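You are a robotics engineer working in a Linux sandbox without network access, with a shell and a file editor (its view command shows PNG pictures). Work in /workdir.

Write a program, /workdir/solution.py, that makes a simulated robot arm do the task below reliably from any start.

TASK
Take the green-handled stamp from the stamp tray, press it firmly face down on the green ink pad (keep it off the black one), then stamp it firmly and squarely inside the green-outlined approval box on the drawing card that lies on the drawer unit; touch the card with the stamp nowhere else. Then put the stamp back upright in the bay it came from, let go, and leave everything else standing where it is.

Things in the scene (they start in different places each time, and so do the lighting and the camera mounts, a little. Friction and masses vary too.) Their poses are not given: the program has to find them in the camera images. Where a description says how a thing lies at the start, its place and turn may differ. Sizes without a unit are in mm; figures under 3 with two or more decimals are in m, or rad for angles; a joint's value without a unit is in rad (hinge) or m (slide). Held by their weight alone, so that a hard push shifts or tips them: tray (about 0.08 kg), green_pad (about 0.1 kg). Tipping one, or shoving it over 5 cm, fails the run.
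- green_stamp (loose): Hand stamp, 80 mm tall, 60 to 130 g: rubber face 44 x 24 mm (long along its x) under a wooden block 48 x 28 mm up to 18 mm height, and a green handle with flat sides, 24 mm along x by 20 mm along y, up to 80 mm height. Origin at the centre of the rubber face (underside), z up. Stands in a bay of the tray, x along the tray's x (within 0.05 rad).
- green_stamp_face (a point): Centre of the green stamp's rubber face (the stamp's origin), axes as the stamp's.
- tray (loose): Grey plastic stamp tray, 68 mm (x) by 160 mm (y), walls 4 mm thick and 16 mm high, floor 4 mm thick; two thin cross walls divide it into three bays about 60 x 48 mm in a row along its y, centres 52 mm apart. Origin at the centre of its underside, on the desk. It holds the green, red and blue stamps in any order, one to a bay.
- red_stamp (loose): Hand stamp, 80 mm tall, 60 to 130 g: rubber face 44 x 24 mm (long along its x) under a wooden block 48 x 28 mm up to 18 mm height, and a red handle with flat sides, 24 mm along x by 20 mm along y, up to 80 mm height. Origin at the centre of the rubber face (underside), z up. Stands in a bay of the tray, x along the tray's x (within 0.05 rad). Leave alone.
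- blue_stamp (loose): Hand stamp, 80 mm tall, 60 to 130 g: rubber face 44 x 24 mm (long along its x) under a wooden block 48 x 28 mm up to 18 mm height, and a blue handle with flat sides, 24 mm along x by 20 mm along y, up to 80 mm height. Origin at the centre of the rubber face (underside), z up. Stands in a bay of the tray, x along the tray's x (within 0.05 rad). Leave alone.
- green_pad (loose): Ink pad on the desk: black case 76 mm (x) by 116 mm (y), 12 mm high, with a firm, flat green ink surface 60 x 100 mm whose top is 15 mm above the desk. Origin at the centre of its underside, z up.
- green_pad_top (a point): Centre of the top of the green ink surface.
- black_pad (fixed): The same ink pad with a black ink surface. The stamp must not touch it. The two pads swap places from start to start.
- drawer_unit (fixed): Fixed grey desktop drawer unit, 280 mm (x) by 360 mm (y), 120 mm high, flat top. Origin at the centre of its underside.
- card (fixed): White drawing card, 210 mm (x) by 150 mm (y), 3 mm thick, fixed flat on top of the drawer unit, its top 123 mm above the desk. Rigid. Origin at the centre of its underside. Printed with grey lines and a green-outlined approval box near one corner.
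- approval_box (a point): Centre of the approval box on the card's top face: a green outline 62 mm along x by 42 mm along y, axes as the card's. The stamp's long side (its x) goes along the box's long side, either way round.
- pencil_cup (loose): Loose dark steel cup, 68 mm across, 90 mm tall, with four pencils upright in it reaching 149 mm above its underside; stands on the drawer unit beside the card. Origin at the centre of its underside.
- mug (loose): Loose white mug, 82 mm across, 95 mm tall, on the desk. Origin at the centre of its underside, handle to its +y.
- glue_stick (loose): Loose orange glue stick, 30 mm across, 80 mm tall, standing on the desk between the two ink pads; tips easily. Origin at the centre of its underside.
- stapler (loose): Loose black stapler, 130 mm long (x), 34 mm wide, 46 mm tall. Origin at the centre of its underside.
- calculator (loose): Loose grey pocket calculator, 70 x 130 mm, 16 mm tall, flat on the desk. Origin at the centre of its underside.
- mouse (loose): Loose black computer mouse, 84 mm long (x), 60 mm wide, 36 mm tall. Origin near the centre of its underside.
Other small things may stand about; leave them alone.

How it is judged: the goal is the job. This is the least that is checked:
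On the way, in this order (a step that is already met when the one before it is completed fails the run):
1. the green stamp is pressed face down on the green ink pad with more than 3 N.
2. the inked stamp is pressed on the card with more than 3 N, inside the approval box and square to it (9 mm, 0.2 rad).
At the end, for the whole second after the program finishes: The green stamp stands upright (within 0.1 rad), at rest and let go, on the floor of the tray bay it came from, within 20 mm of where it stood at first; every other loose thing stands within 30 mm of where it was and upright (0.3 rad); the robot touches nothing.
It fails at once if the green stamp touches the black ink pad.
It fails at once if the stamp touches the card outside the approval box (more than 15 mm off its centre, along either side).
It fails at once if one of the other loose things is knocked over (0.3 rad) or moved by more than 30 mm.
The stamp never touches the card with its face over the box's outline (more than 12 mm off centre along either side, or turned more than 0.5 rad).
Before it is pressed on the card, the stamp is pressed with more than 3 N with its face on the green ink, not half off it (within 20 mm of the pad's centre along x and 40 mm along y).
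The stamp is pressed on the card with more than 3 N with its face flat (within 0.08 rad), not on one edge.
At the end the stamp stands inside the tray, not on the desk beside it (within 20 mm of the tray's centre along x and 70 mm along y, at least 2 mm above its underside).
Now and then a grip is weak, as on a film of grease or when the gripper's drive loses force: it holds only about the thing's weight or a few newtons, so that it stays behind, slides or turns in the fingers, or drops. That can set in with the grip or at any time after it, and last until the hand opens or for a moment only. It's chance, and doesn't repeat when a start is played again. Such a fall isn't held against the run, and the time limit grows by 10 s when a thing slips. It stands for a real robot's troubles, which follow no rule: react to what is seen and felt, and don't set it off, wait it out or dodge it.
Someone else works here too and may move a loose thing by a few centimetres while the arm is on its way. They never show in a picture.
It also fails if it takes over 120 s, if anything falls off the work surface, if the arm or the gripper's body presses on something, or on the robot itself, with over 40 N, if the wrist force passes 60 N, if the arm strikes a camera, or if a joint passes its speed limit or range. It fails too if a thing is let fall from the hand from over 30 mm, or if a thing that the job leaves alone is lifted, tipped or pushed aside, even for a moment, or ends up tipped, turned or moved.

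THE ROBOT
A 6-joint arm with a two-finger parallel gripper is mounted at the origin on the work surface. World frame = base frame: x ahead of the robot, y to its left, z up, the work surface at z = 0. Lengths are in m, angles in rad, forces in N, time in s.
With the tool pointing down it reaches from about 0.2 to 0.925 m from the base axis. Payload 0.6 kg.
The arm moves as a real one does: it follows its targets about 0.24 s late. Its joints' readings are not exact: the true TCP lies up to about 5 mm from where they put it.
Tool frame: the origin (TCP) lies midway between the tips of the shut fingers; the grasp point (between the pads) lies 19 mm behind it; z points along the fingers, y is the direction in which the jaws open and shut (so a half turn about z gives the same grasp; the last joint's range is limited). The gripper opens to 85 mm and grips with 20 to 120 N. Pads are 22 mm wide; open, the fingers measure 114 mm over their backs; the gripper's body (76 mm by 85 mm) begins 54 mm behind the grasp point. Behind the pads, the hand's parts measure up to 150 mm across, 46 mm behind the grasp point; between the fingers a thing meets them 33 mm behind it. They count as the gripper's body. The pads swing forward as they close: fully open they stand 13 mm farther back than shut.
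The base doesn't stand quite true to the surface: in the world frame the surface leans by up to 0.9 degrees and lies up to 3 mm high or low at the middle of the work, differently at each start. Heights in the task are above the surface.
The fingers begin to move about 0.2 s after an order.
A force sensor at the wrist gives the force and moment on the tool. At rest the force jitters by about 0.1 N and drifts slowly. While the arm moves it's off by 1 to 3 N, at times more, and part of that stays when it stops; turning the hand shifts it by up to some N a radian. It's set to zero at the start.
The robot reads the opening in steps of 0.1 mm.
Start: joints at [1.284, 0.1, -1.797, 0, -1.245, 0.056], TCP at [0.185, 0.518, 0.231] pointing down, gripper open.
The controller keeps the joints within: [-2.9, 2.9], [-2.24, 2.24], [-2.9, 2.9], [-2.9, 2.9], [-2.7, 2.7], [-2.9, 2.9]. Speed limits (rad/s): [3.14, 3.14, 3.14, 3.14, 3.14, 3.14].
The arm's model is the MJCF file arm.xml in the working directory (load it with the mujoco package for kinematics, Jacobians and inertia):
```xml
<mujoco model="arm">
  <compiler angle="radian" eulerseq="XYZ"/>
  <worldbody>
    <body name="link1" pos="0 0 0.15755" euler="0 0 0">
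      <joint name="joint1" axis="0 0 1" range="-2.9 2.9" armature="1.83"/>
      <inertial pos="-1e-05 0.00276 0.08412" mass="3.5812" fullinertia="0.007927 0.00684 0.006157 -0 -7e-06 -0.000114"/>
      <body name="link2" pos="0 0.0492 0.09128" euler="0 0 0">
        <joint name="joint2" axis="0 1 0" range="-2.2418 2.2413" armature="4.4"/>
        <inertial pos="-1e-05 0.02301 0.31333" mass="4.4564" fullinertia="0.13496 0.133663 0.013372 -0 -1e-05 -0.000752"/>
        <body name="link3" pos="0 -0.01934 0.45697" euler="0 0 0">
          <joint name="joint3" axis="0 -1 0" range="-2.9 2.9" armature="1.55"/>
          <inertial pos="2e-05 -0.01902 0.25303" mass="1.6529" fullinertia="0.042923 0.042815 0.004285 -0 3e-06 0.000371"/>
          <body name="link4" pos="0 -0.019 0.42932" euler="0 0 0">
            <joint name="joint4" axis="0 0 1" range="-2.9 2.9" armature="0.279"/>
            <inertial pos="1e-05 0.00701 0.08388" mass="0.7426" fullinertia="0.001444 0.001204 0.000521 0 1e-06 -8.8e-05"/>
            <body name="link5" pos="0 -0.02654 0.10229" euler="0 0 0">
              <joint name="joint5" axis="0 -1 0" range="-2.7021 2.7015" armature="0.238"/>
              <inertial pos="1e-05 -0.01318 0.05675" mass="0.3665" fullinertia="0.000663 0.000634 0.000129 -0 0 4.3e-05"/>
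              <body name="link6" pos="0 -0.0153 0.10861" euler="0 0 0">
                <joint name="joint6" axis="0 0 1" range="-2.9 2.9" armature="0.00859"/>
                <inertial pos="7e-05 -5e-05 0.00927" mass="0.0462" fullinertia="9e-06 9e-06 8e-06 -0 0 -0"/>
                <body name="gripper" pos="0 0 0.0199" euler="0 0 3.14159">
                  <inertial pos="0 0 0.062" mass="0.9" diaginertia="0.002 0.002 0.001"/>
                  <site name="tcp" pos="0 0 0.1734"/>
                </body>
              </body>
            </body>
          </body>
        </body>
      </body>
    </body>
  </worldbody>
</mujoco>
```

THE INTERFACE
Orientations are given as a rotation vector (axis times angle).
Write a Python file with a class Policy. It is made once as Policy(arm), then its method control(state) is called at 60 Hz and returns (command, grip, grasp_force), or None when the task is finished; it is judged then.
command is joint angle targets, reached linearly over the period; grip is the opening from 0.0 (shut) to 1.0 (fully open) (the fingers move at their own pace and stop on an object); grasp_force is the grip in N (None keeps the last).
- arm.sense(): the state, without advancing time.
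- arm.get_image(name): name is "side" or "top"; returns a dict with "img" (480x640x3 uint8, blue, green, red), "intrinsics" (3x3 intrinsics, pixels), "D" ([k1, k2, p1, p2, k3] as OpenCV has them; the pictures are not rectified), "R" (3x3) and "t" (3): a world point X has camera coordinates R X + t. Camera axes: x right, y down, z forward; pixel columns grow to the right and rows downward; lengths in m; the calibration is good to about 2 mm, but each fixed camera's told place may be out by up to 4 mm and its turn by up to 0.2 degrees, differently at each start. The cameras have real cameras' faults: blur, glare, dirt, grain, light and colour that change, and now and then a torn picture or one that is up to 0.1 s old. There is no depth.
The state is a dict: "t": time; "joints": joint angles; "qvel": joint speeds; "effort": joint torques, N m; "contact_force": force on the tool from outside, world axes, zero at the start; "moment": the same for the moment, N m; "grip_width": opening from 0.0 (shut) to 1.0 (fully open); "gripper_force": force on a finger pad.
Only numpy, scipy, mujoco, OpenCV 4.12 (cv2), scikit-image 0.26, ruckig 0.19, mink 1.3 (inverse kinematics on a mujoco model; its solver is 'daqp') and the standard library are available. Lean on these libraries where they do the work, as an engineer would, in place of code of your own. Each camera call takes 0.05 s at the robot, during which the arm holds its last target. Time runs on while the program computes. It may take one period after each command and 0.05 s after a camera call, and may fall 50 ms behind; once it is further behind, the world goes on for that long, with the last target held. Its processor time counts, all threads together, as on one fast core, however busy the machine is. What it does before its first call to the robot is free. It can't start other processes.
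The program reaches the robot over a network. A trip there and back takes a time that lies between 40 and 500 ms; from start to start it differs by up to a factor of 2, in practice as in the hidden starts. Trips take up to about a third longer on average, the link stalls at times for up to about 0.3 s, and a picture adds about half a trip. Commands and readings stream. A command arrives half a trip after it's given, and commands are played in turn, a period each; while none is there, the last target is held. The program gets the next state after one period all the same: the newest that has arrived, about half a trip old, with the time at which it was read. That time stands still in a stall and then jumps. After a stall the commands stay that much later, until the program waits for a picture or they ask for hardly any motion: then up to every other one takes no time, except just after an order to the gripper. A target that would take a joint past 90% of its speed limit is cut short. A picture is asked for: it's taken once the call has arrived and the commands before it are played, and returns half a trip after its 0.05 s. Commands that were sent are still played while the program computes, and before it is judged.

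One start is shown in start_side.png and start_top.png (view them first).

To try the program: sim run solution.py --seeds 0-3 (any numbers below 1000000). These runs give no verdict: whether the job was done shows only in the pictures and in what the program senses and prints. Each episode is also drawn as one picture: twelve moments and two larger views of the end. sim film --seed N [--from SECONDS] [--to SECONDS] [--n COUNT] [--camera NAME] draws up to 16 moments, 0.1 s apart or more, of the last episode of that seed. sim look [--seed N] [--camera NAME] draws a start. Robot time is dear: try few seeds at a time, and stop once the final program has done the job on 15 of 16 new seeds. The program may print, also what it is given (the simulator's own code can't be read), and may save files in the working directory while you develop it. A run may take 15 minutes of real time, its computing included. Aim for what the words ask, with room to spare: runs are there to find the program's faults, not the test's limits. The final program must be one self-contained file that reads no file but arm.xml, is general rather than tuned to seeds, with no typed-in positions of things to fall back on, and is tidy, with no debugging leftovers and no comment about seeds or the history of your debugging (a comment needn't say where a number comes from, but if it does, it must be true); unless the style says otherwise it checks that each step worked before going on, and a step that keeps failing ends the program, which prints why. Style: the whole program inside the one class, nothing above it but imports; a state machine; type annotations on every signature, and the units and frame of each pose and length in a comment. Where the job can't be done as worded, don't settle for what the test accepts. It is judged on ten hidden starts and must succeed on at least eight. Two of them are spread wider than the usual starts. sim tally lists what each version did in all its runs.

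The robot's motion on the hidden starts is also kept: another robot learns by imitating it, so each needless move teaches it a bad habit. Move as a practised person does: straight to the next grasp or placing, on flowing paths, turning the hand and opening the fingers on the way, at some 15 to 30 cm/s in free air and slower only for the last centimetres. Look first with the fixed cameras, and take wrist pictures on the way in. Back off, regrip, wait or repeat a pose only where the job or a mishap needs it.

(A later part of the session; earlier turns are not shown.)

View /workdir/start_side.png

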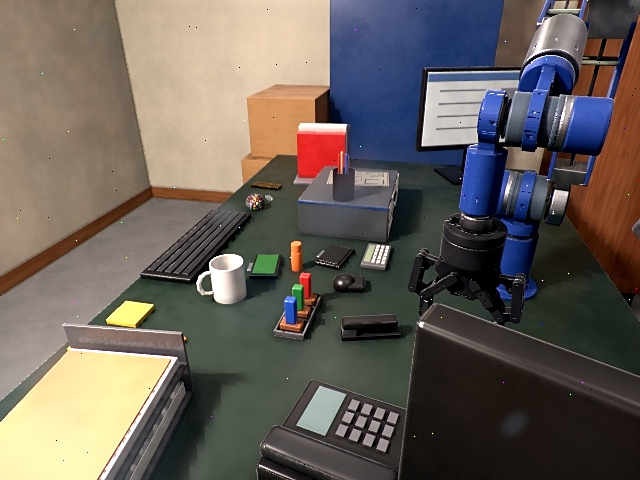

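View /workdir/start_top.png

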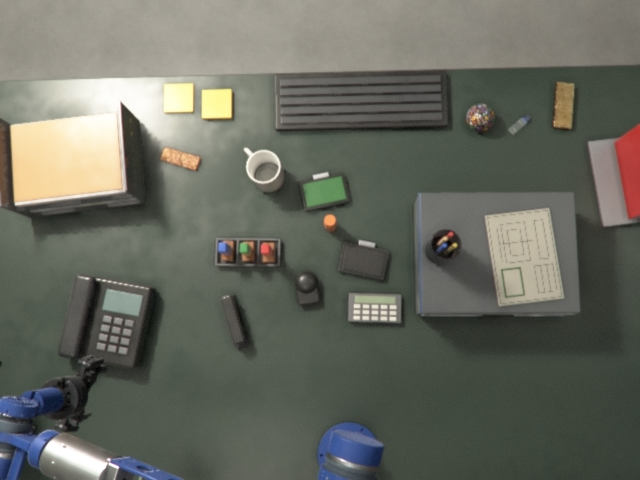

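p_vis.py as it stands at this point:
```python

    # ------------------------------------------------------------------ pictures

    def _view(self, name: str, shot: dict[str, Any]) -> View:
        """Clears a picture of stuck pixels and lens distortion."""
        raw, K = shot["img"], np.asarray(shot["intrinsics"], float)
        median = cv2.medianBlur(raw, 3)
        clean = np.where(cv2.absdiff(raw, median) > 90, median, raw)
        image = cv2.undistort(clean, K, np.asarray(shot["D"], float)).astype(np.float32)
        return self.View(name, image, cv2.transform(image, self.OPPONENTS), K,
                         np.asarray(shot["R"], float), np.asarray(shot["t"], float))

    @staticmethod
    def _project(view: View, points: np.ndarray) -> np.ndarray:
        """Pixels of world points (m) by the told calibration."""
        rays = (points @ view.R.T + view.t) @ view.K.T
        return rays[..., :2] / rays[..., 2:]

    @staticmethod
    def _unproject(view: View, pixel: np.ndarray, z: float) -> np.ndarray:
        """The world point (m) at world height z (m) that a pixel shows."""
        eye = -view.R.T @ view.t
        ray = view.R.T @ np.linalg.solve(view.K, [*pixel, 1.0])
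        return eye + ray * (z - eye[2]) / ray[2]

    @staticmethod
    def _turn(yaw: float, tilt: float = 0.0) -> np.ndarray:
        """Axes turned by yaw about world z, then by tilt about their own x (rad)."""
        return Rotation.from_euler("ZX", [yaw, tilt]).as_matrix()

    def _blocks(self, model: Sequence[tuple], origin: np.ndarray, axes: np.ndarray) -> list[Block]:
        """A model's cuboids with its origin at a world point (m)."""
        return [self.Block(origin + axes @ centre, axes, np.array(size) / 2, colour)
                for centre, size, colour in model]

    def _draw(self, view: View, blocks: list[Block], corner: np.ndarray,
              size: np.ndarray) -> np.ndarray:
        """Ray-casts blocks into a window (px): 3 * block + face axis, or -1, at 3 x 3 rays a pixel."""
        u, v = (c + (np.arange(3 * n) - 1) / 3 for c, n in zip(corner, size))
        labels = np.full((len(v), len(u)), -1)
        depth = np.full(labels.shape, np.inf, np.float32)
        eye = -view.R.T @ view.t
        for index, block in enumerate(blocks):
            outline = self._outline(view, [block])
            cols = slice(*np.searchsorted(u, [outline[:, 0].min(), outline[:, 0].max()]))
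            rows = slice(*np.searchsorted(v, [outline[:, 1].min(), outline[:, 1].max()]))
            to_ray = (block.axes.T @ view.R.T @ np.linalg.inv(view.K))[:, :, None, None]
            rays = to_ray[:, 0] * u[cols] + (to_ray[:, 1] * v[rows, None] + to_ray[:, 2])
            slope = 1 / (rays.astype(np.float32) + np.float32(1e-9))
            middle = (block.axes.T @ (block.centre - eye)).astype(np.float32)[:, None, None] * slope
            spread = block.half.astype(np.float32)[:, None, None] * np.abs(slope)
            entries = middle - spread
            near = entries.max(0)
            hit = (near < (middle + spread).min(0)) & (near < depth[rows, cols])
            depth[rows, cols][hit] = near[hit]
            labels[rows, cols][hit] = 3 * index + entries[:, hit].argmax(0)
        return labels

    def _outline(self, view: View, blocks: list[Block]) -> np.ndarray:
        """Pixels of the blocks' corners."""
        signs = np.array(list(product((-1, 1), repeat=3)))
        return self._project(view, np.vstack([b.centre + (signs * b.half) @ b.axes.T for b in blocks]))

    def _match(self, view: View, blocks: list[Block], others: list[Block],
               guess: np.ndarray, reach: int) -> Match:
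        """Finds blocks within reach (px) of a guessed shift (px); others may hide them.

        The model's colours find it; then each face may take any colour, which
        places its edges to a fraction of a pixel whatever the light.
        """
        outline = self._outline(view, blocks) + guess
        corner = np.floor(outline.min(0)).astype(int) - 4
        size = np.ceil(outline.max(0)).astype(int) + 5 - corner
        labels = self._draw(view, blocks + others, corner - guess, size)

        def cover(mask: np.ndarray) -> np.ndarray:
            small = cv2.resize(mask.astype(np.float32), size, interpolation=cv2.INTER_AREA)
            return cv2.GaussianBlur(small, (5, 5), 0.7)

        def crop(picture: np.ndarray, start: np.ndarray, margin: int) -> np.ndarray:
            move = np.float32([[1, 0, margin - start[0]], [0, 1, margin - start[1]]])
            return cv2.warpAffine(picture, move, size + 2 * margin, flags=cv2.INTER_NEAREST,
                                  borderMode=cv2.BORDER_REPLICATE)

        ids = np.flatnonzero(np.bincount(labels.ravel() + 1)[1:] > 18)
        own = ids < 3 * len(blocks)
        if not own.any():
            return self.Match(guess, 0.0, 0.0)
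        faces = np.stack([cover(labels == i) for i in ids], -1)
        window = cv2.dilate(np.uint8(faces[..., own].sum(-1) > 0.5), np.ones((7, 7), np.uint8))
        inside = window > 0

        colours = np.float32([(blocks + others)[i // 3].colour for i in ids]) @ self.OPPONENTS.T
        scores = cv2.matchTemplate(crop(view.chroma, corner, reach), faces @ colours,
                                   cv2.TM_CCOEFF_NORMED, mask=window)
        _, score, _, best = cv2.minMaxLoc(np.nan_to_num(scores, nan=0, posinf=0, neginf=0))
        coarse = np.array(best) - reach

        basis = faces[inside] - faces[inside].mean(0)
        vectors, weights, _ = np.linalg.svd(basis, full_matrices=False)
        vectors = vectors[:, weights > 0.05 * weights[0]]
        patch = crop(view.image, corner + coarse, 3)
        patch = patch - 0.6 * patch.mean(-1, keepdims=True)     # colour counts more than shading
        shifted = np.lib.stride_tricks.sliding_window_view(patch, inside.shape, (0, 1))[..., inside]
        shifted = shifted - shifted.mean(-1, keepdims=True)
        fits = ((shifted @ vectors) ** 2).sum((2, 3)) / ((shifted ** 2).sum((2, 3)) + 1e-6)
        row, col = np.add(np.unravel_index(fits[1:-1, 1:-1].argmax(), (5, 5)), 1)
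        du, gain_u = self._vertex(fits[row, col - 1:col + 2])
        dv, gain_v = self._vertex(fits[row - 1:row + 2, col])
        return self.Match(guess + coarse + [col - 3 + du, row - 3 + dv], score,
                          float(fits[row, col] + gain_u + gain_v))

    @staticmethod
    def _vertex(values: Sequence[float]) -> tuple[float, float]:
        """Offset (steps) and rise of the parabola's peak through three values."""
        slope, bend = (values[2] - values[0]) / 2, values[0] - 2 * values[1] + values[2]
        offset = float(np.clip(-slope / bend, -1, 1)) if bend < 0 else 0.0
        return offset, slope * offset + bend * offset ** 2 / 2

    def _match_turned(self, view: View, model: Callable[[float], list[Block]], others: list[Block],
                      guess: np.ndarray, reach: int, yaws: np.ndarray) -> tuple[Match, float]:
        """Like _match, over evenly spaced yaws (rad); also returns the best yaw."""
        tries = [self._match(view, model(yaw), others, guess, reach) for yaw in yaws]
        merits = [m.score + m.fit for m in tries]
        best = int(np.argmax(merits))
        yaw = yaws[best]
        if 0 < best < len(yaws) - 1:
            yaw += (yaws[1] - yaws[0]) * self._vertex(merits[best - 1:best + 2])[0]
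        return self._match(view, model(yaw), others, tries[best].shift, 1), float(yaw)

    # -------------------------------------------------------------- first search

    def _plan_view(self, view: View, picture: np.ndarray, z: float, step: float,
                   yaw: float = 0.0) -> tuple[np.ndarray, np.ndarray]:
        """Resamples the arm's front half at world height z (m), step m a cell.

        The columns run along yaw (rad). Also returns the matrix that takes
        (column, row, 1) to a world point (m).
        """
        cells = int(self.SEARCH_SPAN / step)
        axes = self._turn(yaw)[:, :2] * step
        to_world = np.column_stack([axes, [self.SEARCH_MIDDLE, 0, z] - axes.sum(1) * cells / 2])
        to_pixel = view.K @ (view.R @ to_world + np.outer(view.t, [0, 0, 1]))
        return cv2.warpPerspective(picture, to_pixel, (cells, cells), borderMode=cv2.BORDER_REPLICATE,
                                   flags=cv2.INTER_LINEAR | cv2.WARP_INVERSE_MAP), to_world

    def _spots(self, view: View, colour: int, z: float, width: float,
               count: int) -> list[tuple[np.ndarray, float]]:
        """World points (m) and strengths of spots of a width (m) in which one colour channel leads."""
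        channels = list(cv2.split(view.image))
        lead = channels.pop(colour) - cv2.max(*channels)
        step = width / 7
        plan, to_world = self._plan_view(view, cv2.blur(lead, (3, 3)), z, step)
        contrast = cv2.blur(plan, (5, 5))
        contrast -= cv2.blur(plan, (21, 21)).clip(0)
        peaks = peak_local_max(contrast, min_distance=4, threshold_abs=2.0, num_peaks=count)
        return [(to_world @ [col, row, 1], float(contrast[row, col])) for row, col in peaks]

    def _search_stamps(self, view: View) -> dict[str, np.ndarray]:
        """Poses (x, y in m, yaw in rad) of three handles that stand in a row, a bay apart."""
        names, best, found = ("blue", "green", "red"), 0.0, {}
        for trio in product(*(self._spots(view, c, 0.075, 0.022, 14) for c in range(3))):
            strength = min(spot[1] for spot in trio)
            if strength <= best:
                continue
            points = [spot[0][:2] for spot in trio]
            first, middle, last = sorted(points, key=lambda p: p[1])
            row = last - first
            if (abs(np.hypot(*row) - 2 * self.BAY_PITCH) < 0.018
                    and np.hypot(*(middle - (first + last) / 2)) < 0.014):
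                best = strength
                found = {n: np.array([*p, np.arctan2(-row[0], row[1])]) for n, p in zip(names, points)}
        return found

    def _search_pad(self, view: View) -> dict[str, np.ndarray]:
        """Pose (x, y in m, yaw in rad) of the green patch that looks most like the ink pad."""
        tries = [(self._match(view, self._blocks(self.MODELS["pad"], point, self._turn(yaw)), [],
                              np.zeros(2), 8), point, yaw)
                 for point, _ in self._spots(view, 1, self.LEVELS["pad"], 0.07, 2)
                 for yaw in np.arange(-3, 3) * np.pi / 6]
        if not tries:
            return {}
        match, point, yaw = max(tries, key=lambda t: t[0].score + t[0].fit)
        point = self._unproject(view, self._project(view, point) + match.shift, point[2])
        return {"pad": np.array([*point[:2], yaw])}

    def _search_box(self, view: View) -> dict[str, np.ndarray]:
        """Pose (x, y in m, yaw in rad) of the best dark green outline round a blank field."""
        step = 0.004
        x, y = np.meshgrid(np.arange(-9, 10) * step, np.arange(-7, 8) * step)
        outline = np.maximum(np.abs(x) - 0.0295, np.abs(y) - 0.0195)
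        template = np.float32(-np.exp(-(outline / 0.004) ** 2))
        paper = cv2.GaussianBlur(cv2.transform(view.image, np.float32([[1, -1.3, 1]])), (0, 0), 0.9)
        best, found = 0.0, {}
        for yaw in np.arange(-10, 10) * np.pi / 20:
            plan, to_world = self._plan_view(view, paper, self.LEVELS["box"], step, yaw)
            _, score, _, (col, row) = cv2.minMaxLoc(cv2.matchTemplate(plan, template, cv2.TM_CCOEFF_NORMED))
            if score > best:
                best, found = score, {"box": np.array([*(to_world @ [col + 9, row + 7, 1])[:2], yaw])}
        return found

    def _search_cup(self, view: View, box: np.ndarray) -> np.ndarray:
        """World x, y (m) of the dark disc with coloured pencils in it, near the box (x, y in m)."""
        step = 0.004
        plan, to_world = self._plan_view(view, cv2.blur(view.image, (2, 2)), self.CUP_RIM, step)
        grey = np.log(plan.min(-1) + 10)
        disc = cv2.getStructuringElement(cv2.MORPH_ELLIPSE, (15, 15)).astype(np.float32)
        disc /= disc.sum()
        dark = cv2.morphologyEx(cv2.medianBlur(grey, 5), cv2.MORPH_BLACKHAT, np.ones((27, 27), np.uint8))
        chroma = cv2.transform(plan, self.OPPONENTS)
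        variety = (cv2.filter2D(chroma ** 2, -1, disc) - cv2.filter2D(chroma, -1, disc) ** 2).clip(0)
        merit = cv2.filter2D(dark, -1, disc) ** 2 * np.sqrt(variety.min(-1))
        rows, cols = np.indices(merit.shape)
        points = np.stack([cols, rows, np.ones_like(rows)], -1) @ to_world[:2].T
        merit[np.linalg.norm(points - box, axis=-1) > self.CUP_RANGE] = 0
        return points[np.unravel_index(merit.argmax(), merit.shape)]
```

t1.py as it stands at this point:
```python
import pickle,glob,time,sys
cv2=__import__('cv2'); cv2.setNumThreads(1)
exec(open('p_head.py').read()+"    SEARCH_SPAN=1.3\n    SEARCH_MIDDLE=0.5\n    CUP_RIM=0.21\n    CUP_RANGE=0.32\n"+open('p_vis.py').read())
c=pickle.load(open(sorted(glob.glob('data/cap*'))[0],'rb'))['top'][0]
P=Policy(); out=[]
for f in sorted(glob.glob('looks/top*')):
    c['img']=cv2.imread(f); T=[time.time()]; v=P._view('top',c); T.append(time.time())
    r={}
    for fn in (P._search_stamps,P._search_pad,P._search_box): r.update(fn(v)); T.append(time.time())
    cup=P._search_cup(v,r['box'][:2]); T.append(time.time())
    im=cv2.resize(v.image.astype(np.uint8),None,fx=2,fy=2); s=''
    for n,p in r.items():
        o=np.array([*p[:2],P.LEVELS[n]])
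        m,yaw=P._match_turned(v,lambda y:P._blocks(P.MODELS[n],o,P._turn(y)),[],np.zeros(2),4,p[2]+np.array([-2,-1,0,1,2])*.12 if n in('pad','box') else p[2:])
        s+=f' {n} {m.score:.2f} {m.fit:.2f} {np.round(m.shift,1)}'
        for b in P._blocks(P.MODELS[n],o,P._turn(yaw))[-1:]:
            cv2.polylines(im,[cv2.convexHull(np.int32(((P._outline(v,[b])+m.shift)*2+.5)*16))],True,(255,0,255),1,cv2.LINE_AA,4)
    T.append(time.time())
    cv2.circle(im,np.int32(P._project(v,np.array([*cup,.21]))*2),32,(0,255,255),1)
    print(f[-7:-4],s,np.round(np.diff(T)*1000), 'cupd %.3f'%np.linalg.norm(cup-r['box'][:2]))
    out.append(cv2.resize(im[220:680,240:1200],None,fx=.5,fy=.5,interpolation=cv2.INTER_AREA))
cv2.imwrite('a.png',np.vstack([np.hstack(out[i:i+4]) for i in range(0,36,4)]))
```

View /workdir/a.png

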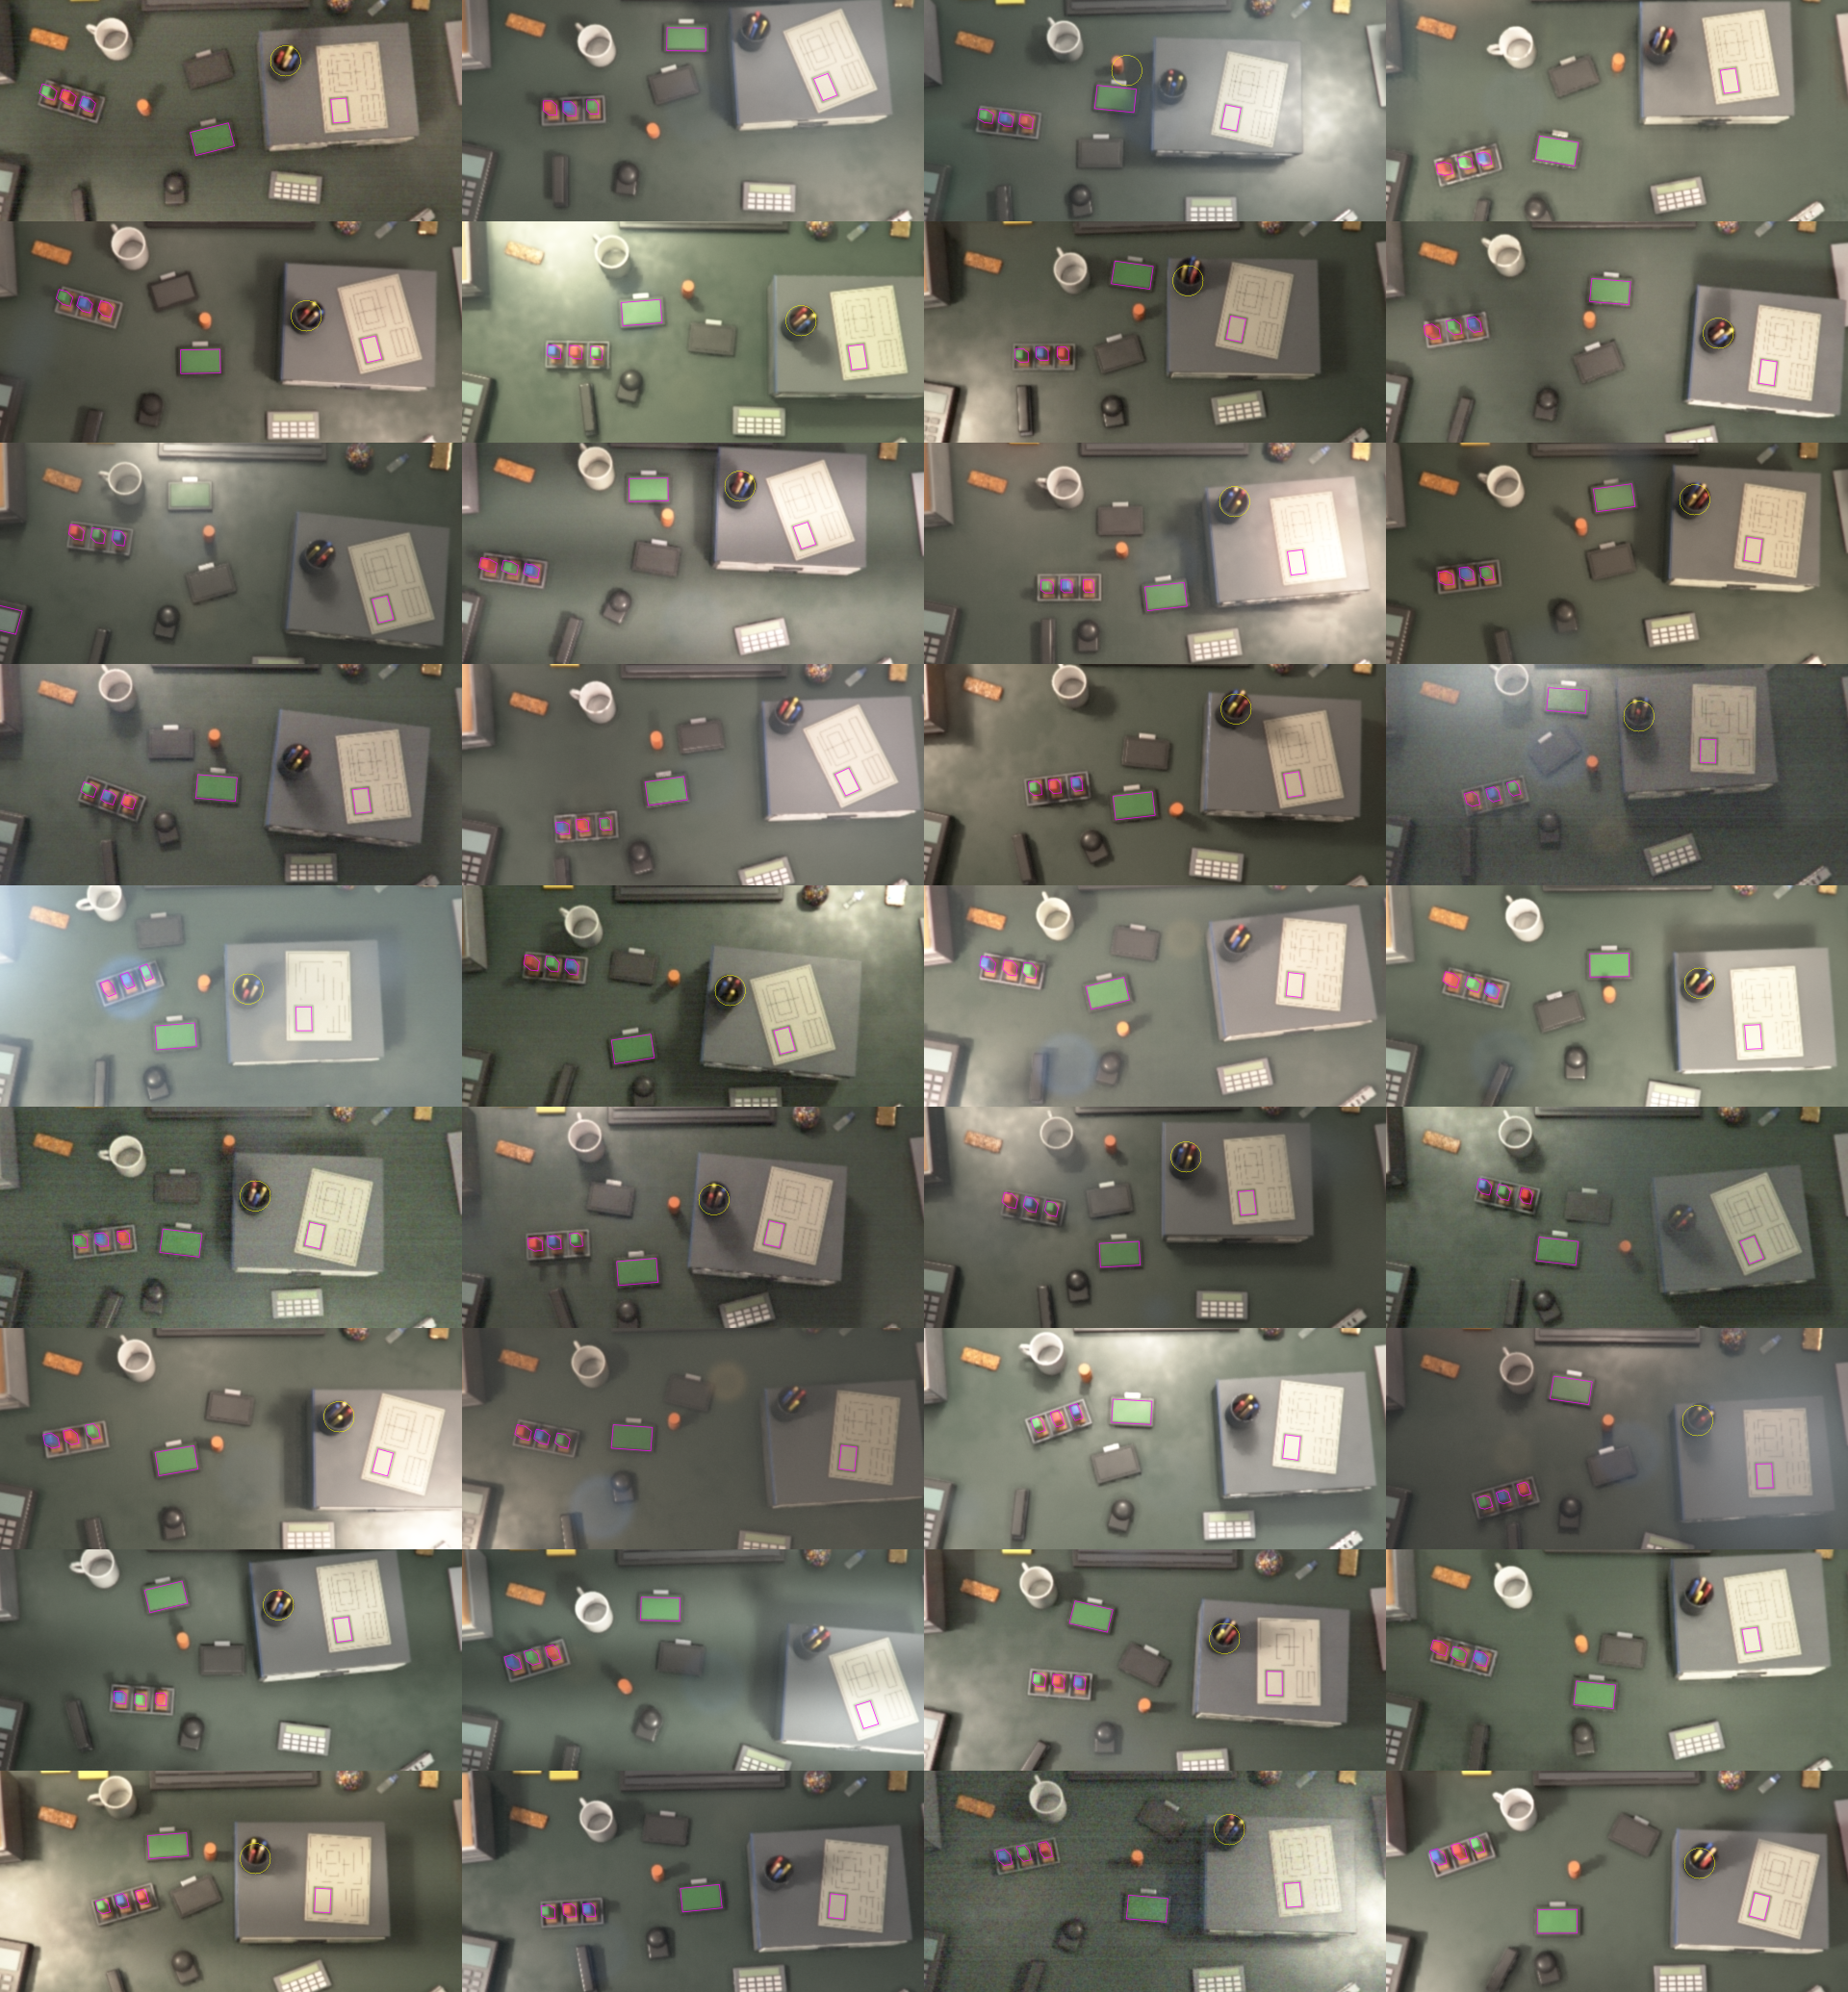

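```bash
cd /workdir; python - <<'E'
s=open('p_vis.py').read()
a=s.index("    def _search_pad"); b=s.index("    def _search_box")
s=s[:a]+'''    def _search_pad(self, view: View) -> dict[str, np.ndarray]:
        """Pose (x, y in m, yaw in rad) of the greenest patch of the ink pad's size."""
        for point, _ in self._spots(view, 1, self.LEVELS["pad"], 0.07, 1):
            tries = [(self._match(view, self._blocks(self.MODELS["pad"], point, self._turn(yaw)), [],
                                  np.zeros(2), 8), yaw) for yaw in np.arange(-4, 4) * np.pi / 8]
            match, yaw = max(tries, key=lambda t: t[0].score + t[0].fit)
            point = self._unproject(view, self._project(view, point) + match.shift, point[2])
            return {"pad": np.array([*point[:2], yaw])}
        return {}

'''+s[b:]
a=s.index("    def _search_cup")
s=s[:a]+'''    def _search_cup(self, view: View, box: np.ndarray) -> np.ndarray:
        """World x, y (m) of the dark disc with coloured pencils in it, near the box (x, y in m)."""
        step = 0.004
        plan, to_world = self._plan_view(view, cv2.blur(view.image, (3, 3)), self.CUP_RIM, step)
        chroma = cv2.transform(plan, self.OPPONENTS)
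        variety = (cv2.blur(chroma ** 2, (13, 13)) - cv2.blur(chroma, (13, 13)) ** 2).min(-1).clip(0)
        cells = np.argwhere(variety > 2)
        points = np.column_stack([cells[:, ::-1], np.ones(len(cells))]) @ to_world[:2].T
        near = np.linalg.norm(points - box, axis=1) < self.CUP_RANGE
        if not near.any():
            raise self.Failure("the pencil cup is not to be seen")
        cells, points = cells[near], points[near]
        grey = np.log(plan.mean(-1) + 10)
        angles = np.arange(16) * np.pi / 8
        spokes = np.column_stack([np.sin(angles), np.cos(angles)]) / step
        inner, outer = (grey[tuple(np.int32(cells[:, None] + radius * spokes + 0.5)
                                   .clip(0, len(grey) - 1).T)] for radius in (0.027, 0.045))
        rim = np.percentile(outer - inner, 35, axis=0)
        return points[np.argmax(rim * np.sqrt(variety[tuple(cells.T)].clip(0, 60)))]
'''
open('p_vis.py','w').write(s)
E
sed -i 's/CUP_RANGE=0.32/CUP_RANGE=0.28/; s/np.zeros(2),4,p/np.zeros(2),0 if n=="box" else 4,p/' t1.py; OMP_NUM_THREADS=1 python t1.py | sed 's/blue.*pad/pad/'
```

View /workdir/a.png

```text
100  pad 0.96 0.76 [-0.2  0. ] box 0.52 0.79 [-0.7  0.1] [ 6. 25. 69. 35. 18. 78.] cupd 0.171
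101  pad 0.91 0.77 [ 0.  -0.1] box 0.65 0.63 [-0.1 -0.2] [ 5. 16. 59. 32. 13. 73.] cupd 0.207
102  pad 0.85 0.47 [ 0. -0.] box 0.78 0.84 [0.5 0.3] [ 4. 16. 60. 35. 13. 77.] cupd 0.151
103  pad 0.98 0.74 [-0.1 -0.9] box 0.68 0.71 [ 0.4 -0.3] [ 4. 16. 65. 32. 14. 83.] cupd 0.181
104  pad 0.98 0.77 [-0.  0.] box 0.66 0.76 [-0.5  0.1] [ 4. 16. 61. 36. 15. 79.] cupd 0.172
105  pad 0.94 0.68 [ 0.1 -0.2] box 0.72 0.73 [-0.4 -0.2] [ 5. 16. 59. 31. 14. 76.] cupd 0.169
106  pad 0.98 0.79 [-0.1 -0.3] box 0.57 0.81 [-0.8  0.1] [ 4. 17. 59. 32. 14. 74.] cupd 0.151
107  pad 0.97 0.66 [-0.2 -0.2] box 0.66 0.86 [-0.  -0.9] [ 4. 16. 57. 32. 13. 78.] cupd 0.151
108  pad 0.80 0.46 [-0.1  0. ] box 0.53 0.74 [0.3 0.7] [ 4. 16. 59. 33. 12. 82.] cupd 0.197
109  pad 0.98 0.79 [-0.   0.1] box 0.47 0.67 [-0.3  0.4] [ 4. 17. 60. 33. 13. 80.] cupd 0.181
110  pad 0.95 0.69 [ 0.1 -0.3] box 0.13 0.66 [1.1 0.6] [ 5. 17. 64. 40. 17. 83.] cupd 0.197
111  pad 0.92 0.79 [ 0.1 -0.5] box 0.55 0.86 [0.8 0.2] [ 4. 17. 62. 37. 16. 88.] cupd 0.182
112  pad 0.98 0.76 [ 0. -0.] box 0.55 0.75 [0.5 0.3] [ 5. 20. 67. 44. 16. 90.] cupd 0.184
113  pad 0.97 0.76 [ 0.1 -0.3] box 0.64 0.81 [ 0.5 -0.6] [ 4. 19. 67. 41. 16. 90.] cupd 0.205
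114  pad 0.97 0.72 [ 0.3 -0.2] box 0.52 0.70 [1.1 0.7] [ 5. 19. 67. 40. 16. 87.] cupd 0.209
115  pad 0.84 0.37 [ 0. -1.] box 0.36 0.67 [-0.4 -0.1] [ 4. 18. 64. 41. 19. 83.] cupd 0.183
116  pad 0.98 0.82 [ 0.  -0.1] box 0.67 0.68 [ 0.6 -0.9] [ 4. 18. 68. 36. 15. 85.] cupd 0.143
117  pad 0.97 0.68 [ 0.3 -0.4] box 0.48 0.76 [0.4 0.2] [ 4. 18. 66. 41. 15. 89.] cupd 0.169
118  pad 0.97 0.82 [-0.1 -0.1] box 0.58 0.73 [0.2 0.4] [ 4. 17. 66. 40. 17. 94.] cupd 0.167
119  pad 0.98 0.81 [-0.1  0. ] box 0.44 0.63 [-0.3  0.7] [ 4. 18. 64. 37. 13. 86.] cupd 0.175
120  pad 0.96 0.73 [-0.1 -0.5] box 0.60 0.82 [-0.4  0.5] [ 4. 19. 64. 34. 22. 81.] cupd 0.160
121  pad 0.97 0.71 [0.2 0.1] box 0.54 0.80 [ 0.5 -0.4] [ 6. 18. 63. 36. 14. 85.] cupd 0.160
122  pad 0.97 0.68 [ 0.1 -0.1] box 0.57 0.84 [0.4 0.7] [ 4. 16. 61. 33. 14. 80.] cupd 0.172
123  pad 0.97 0.65 [-0.2 -0.1] box 0.54 0.86 [0.9 0.7] [ 4. 17. 63. 36. 14. 87.] cupd 0.186
124  pad 0.98 0.71 [ 0.1 -0.5] box 0.48 0.67 [0.1 0.3] [ 4. 17. 61. 34. 14. 79.] cupd 0.152
125  pad 0.97 0.72 [-0.  -0.2] box 0.45 0.79 [-0.2 -0.3] [ 4. 17. 61. 32. 14. 86.] cupd 0.185
126  pad 0.95 0.67 [ 0.1 -0.1] box 0.66 0.83 [-0.7  0.2] [ 5. 19. 61. 35. 14. 81.] cupd 0.143
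127  pad 0.88 0.46 [-0.4 -0.8] box 0.37 0.82 [0.8 0.4] [ 5. 17. 61. 36. 13. 83.] cupd 0.200
128  pad 0.98 0.81 [ 0.3 -0.4] box 0.74 0.76 [-0.3  0.8] [ 4. 16. 59. 31. 13. 77.] cupd 0.165
129  pad 0.98 0.80 [-0.1 -0. ] box 0.60 0.65 [ 0.5 -0.6] [ 4. 16. 60. 36. 13. 82.] cupd 0.200
130  pad 0.97 0.71 [ 0.4 -0.1] box 0.69 0.88 [0.7 0.1] [ 4. 17. 57. 33. 15. 79.] cupd 0.162
131  pad 0.98 0.81 [-0.1 -0.3] box 0.67 0.75 [-0.4 -0.4] [ 4. 17. 60. 33. 14. 82.] cupd 0.160
132  pad 0.97 0.75 [ 0.  -0.2] box 0.51 0.61 [0.6 0.8] [ 4. 17. 61. 33. 14. 77.] cupd 0.175
133  pad 0.98 0.73 [ 0.2 -0.3] box 0.63 0.81 [0.2 0.2] [ 4. 16. 61. 33. 15. 88.] cupd 0.167
134  pad 0.92 0.71 [-0.  -0.2] box 0.41 0.74 [-0.2 -0.5] [ 4. 20. 67. 43. 23. 86.] cupd 0.210
135  pad 0.98 0.80 [-0.1 -0.1] box 0.78 0.83 [ 0.6 -0.8] [ 5. 17. 66. 38. 16. 85.] cupd 0.180
```

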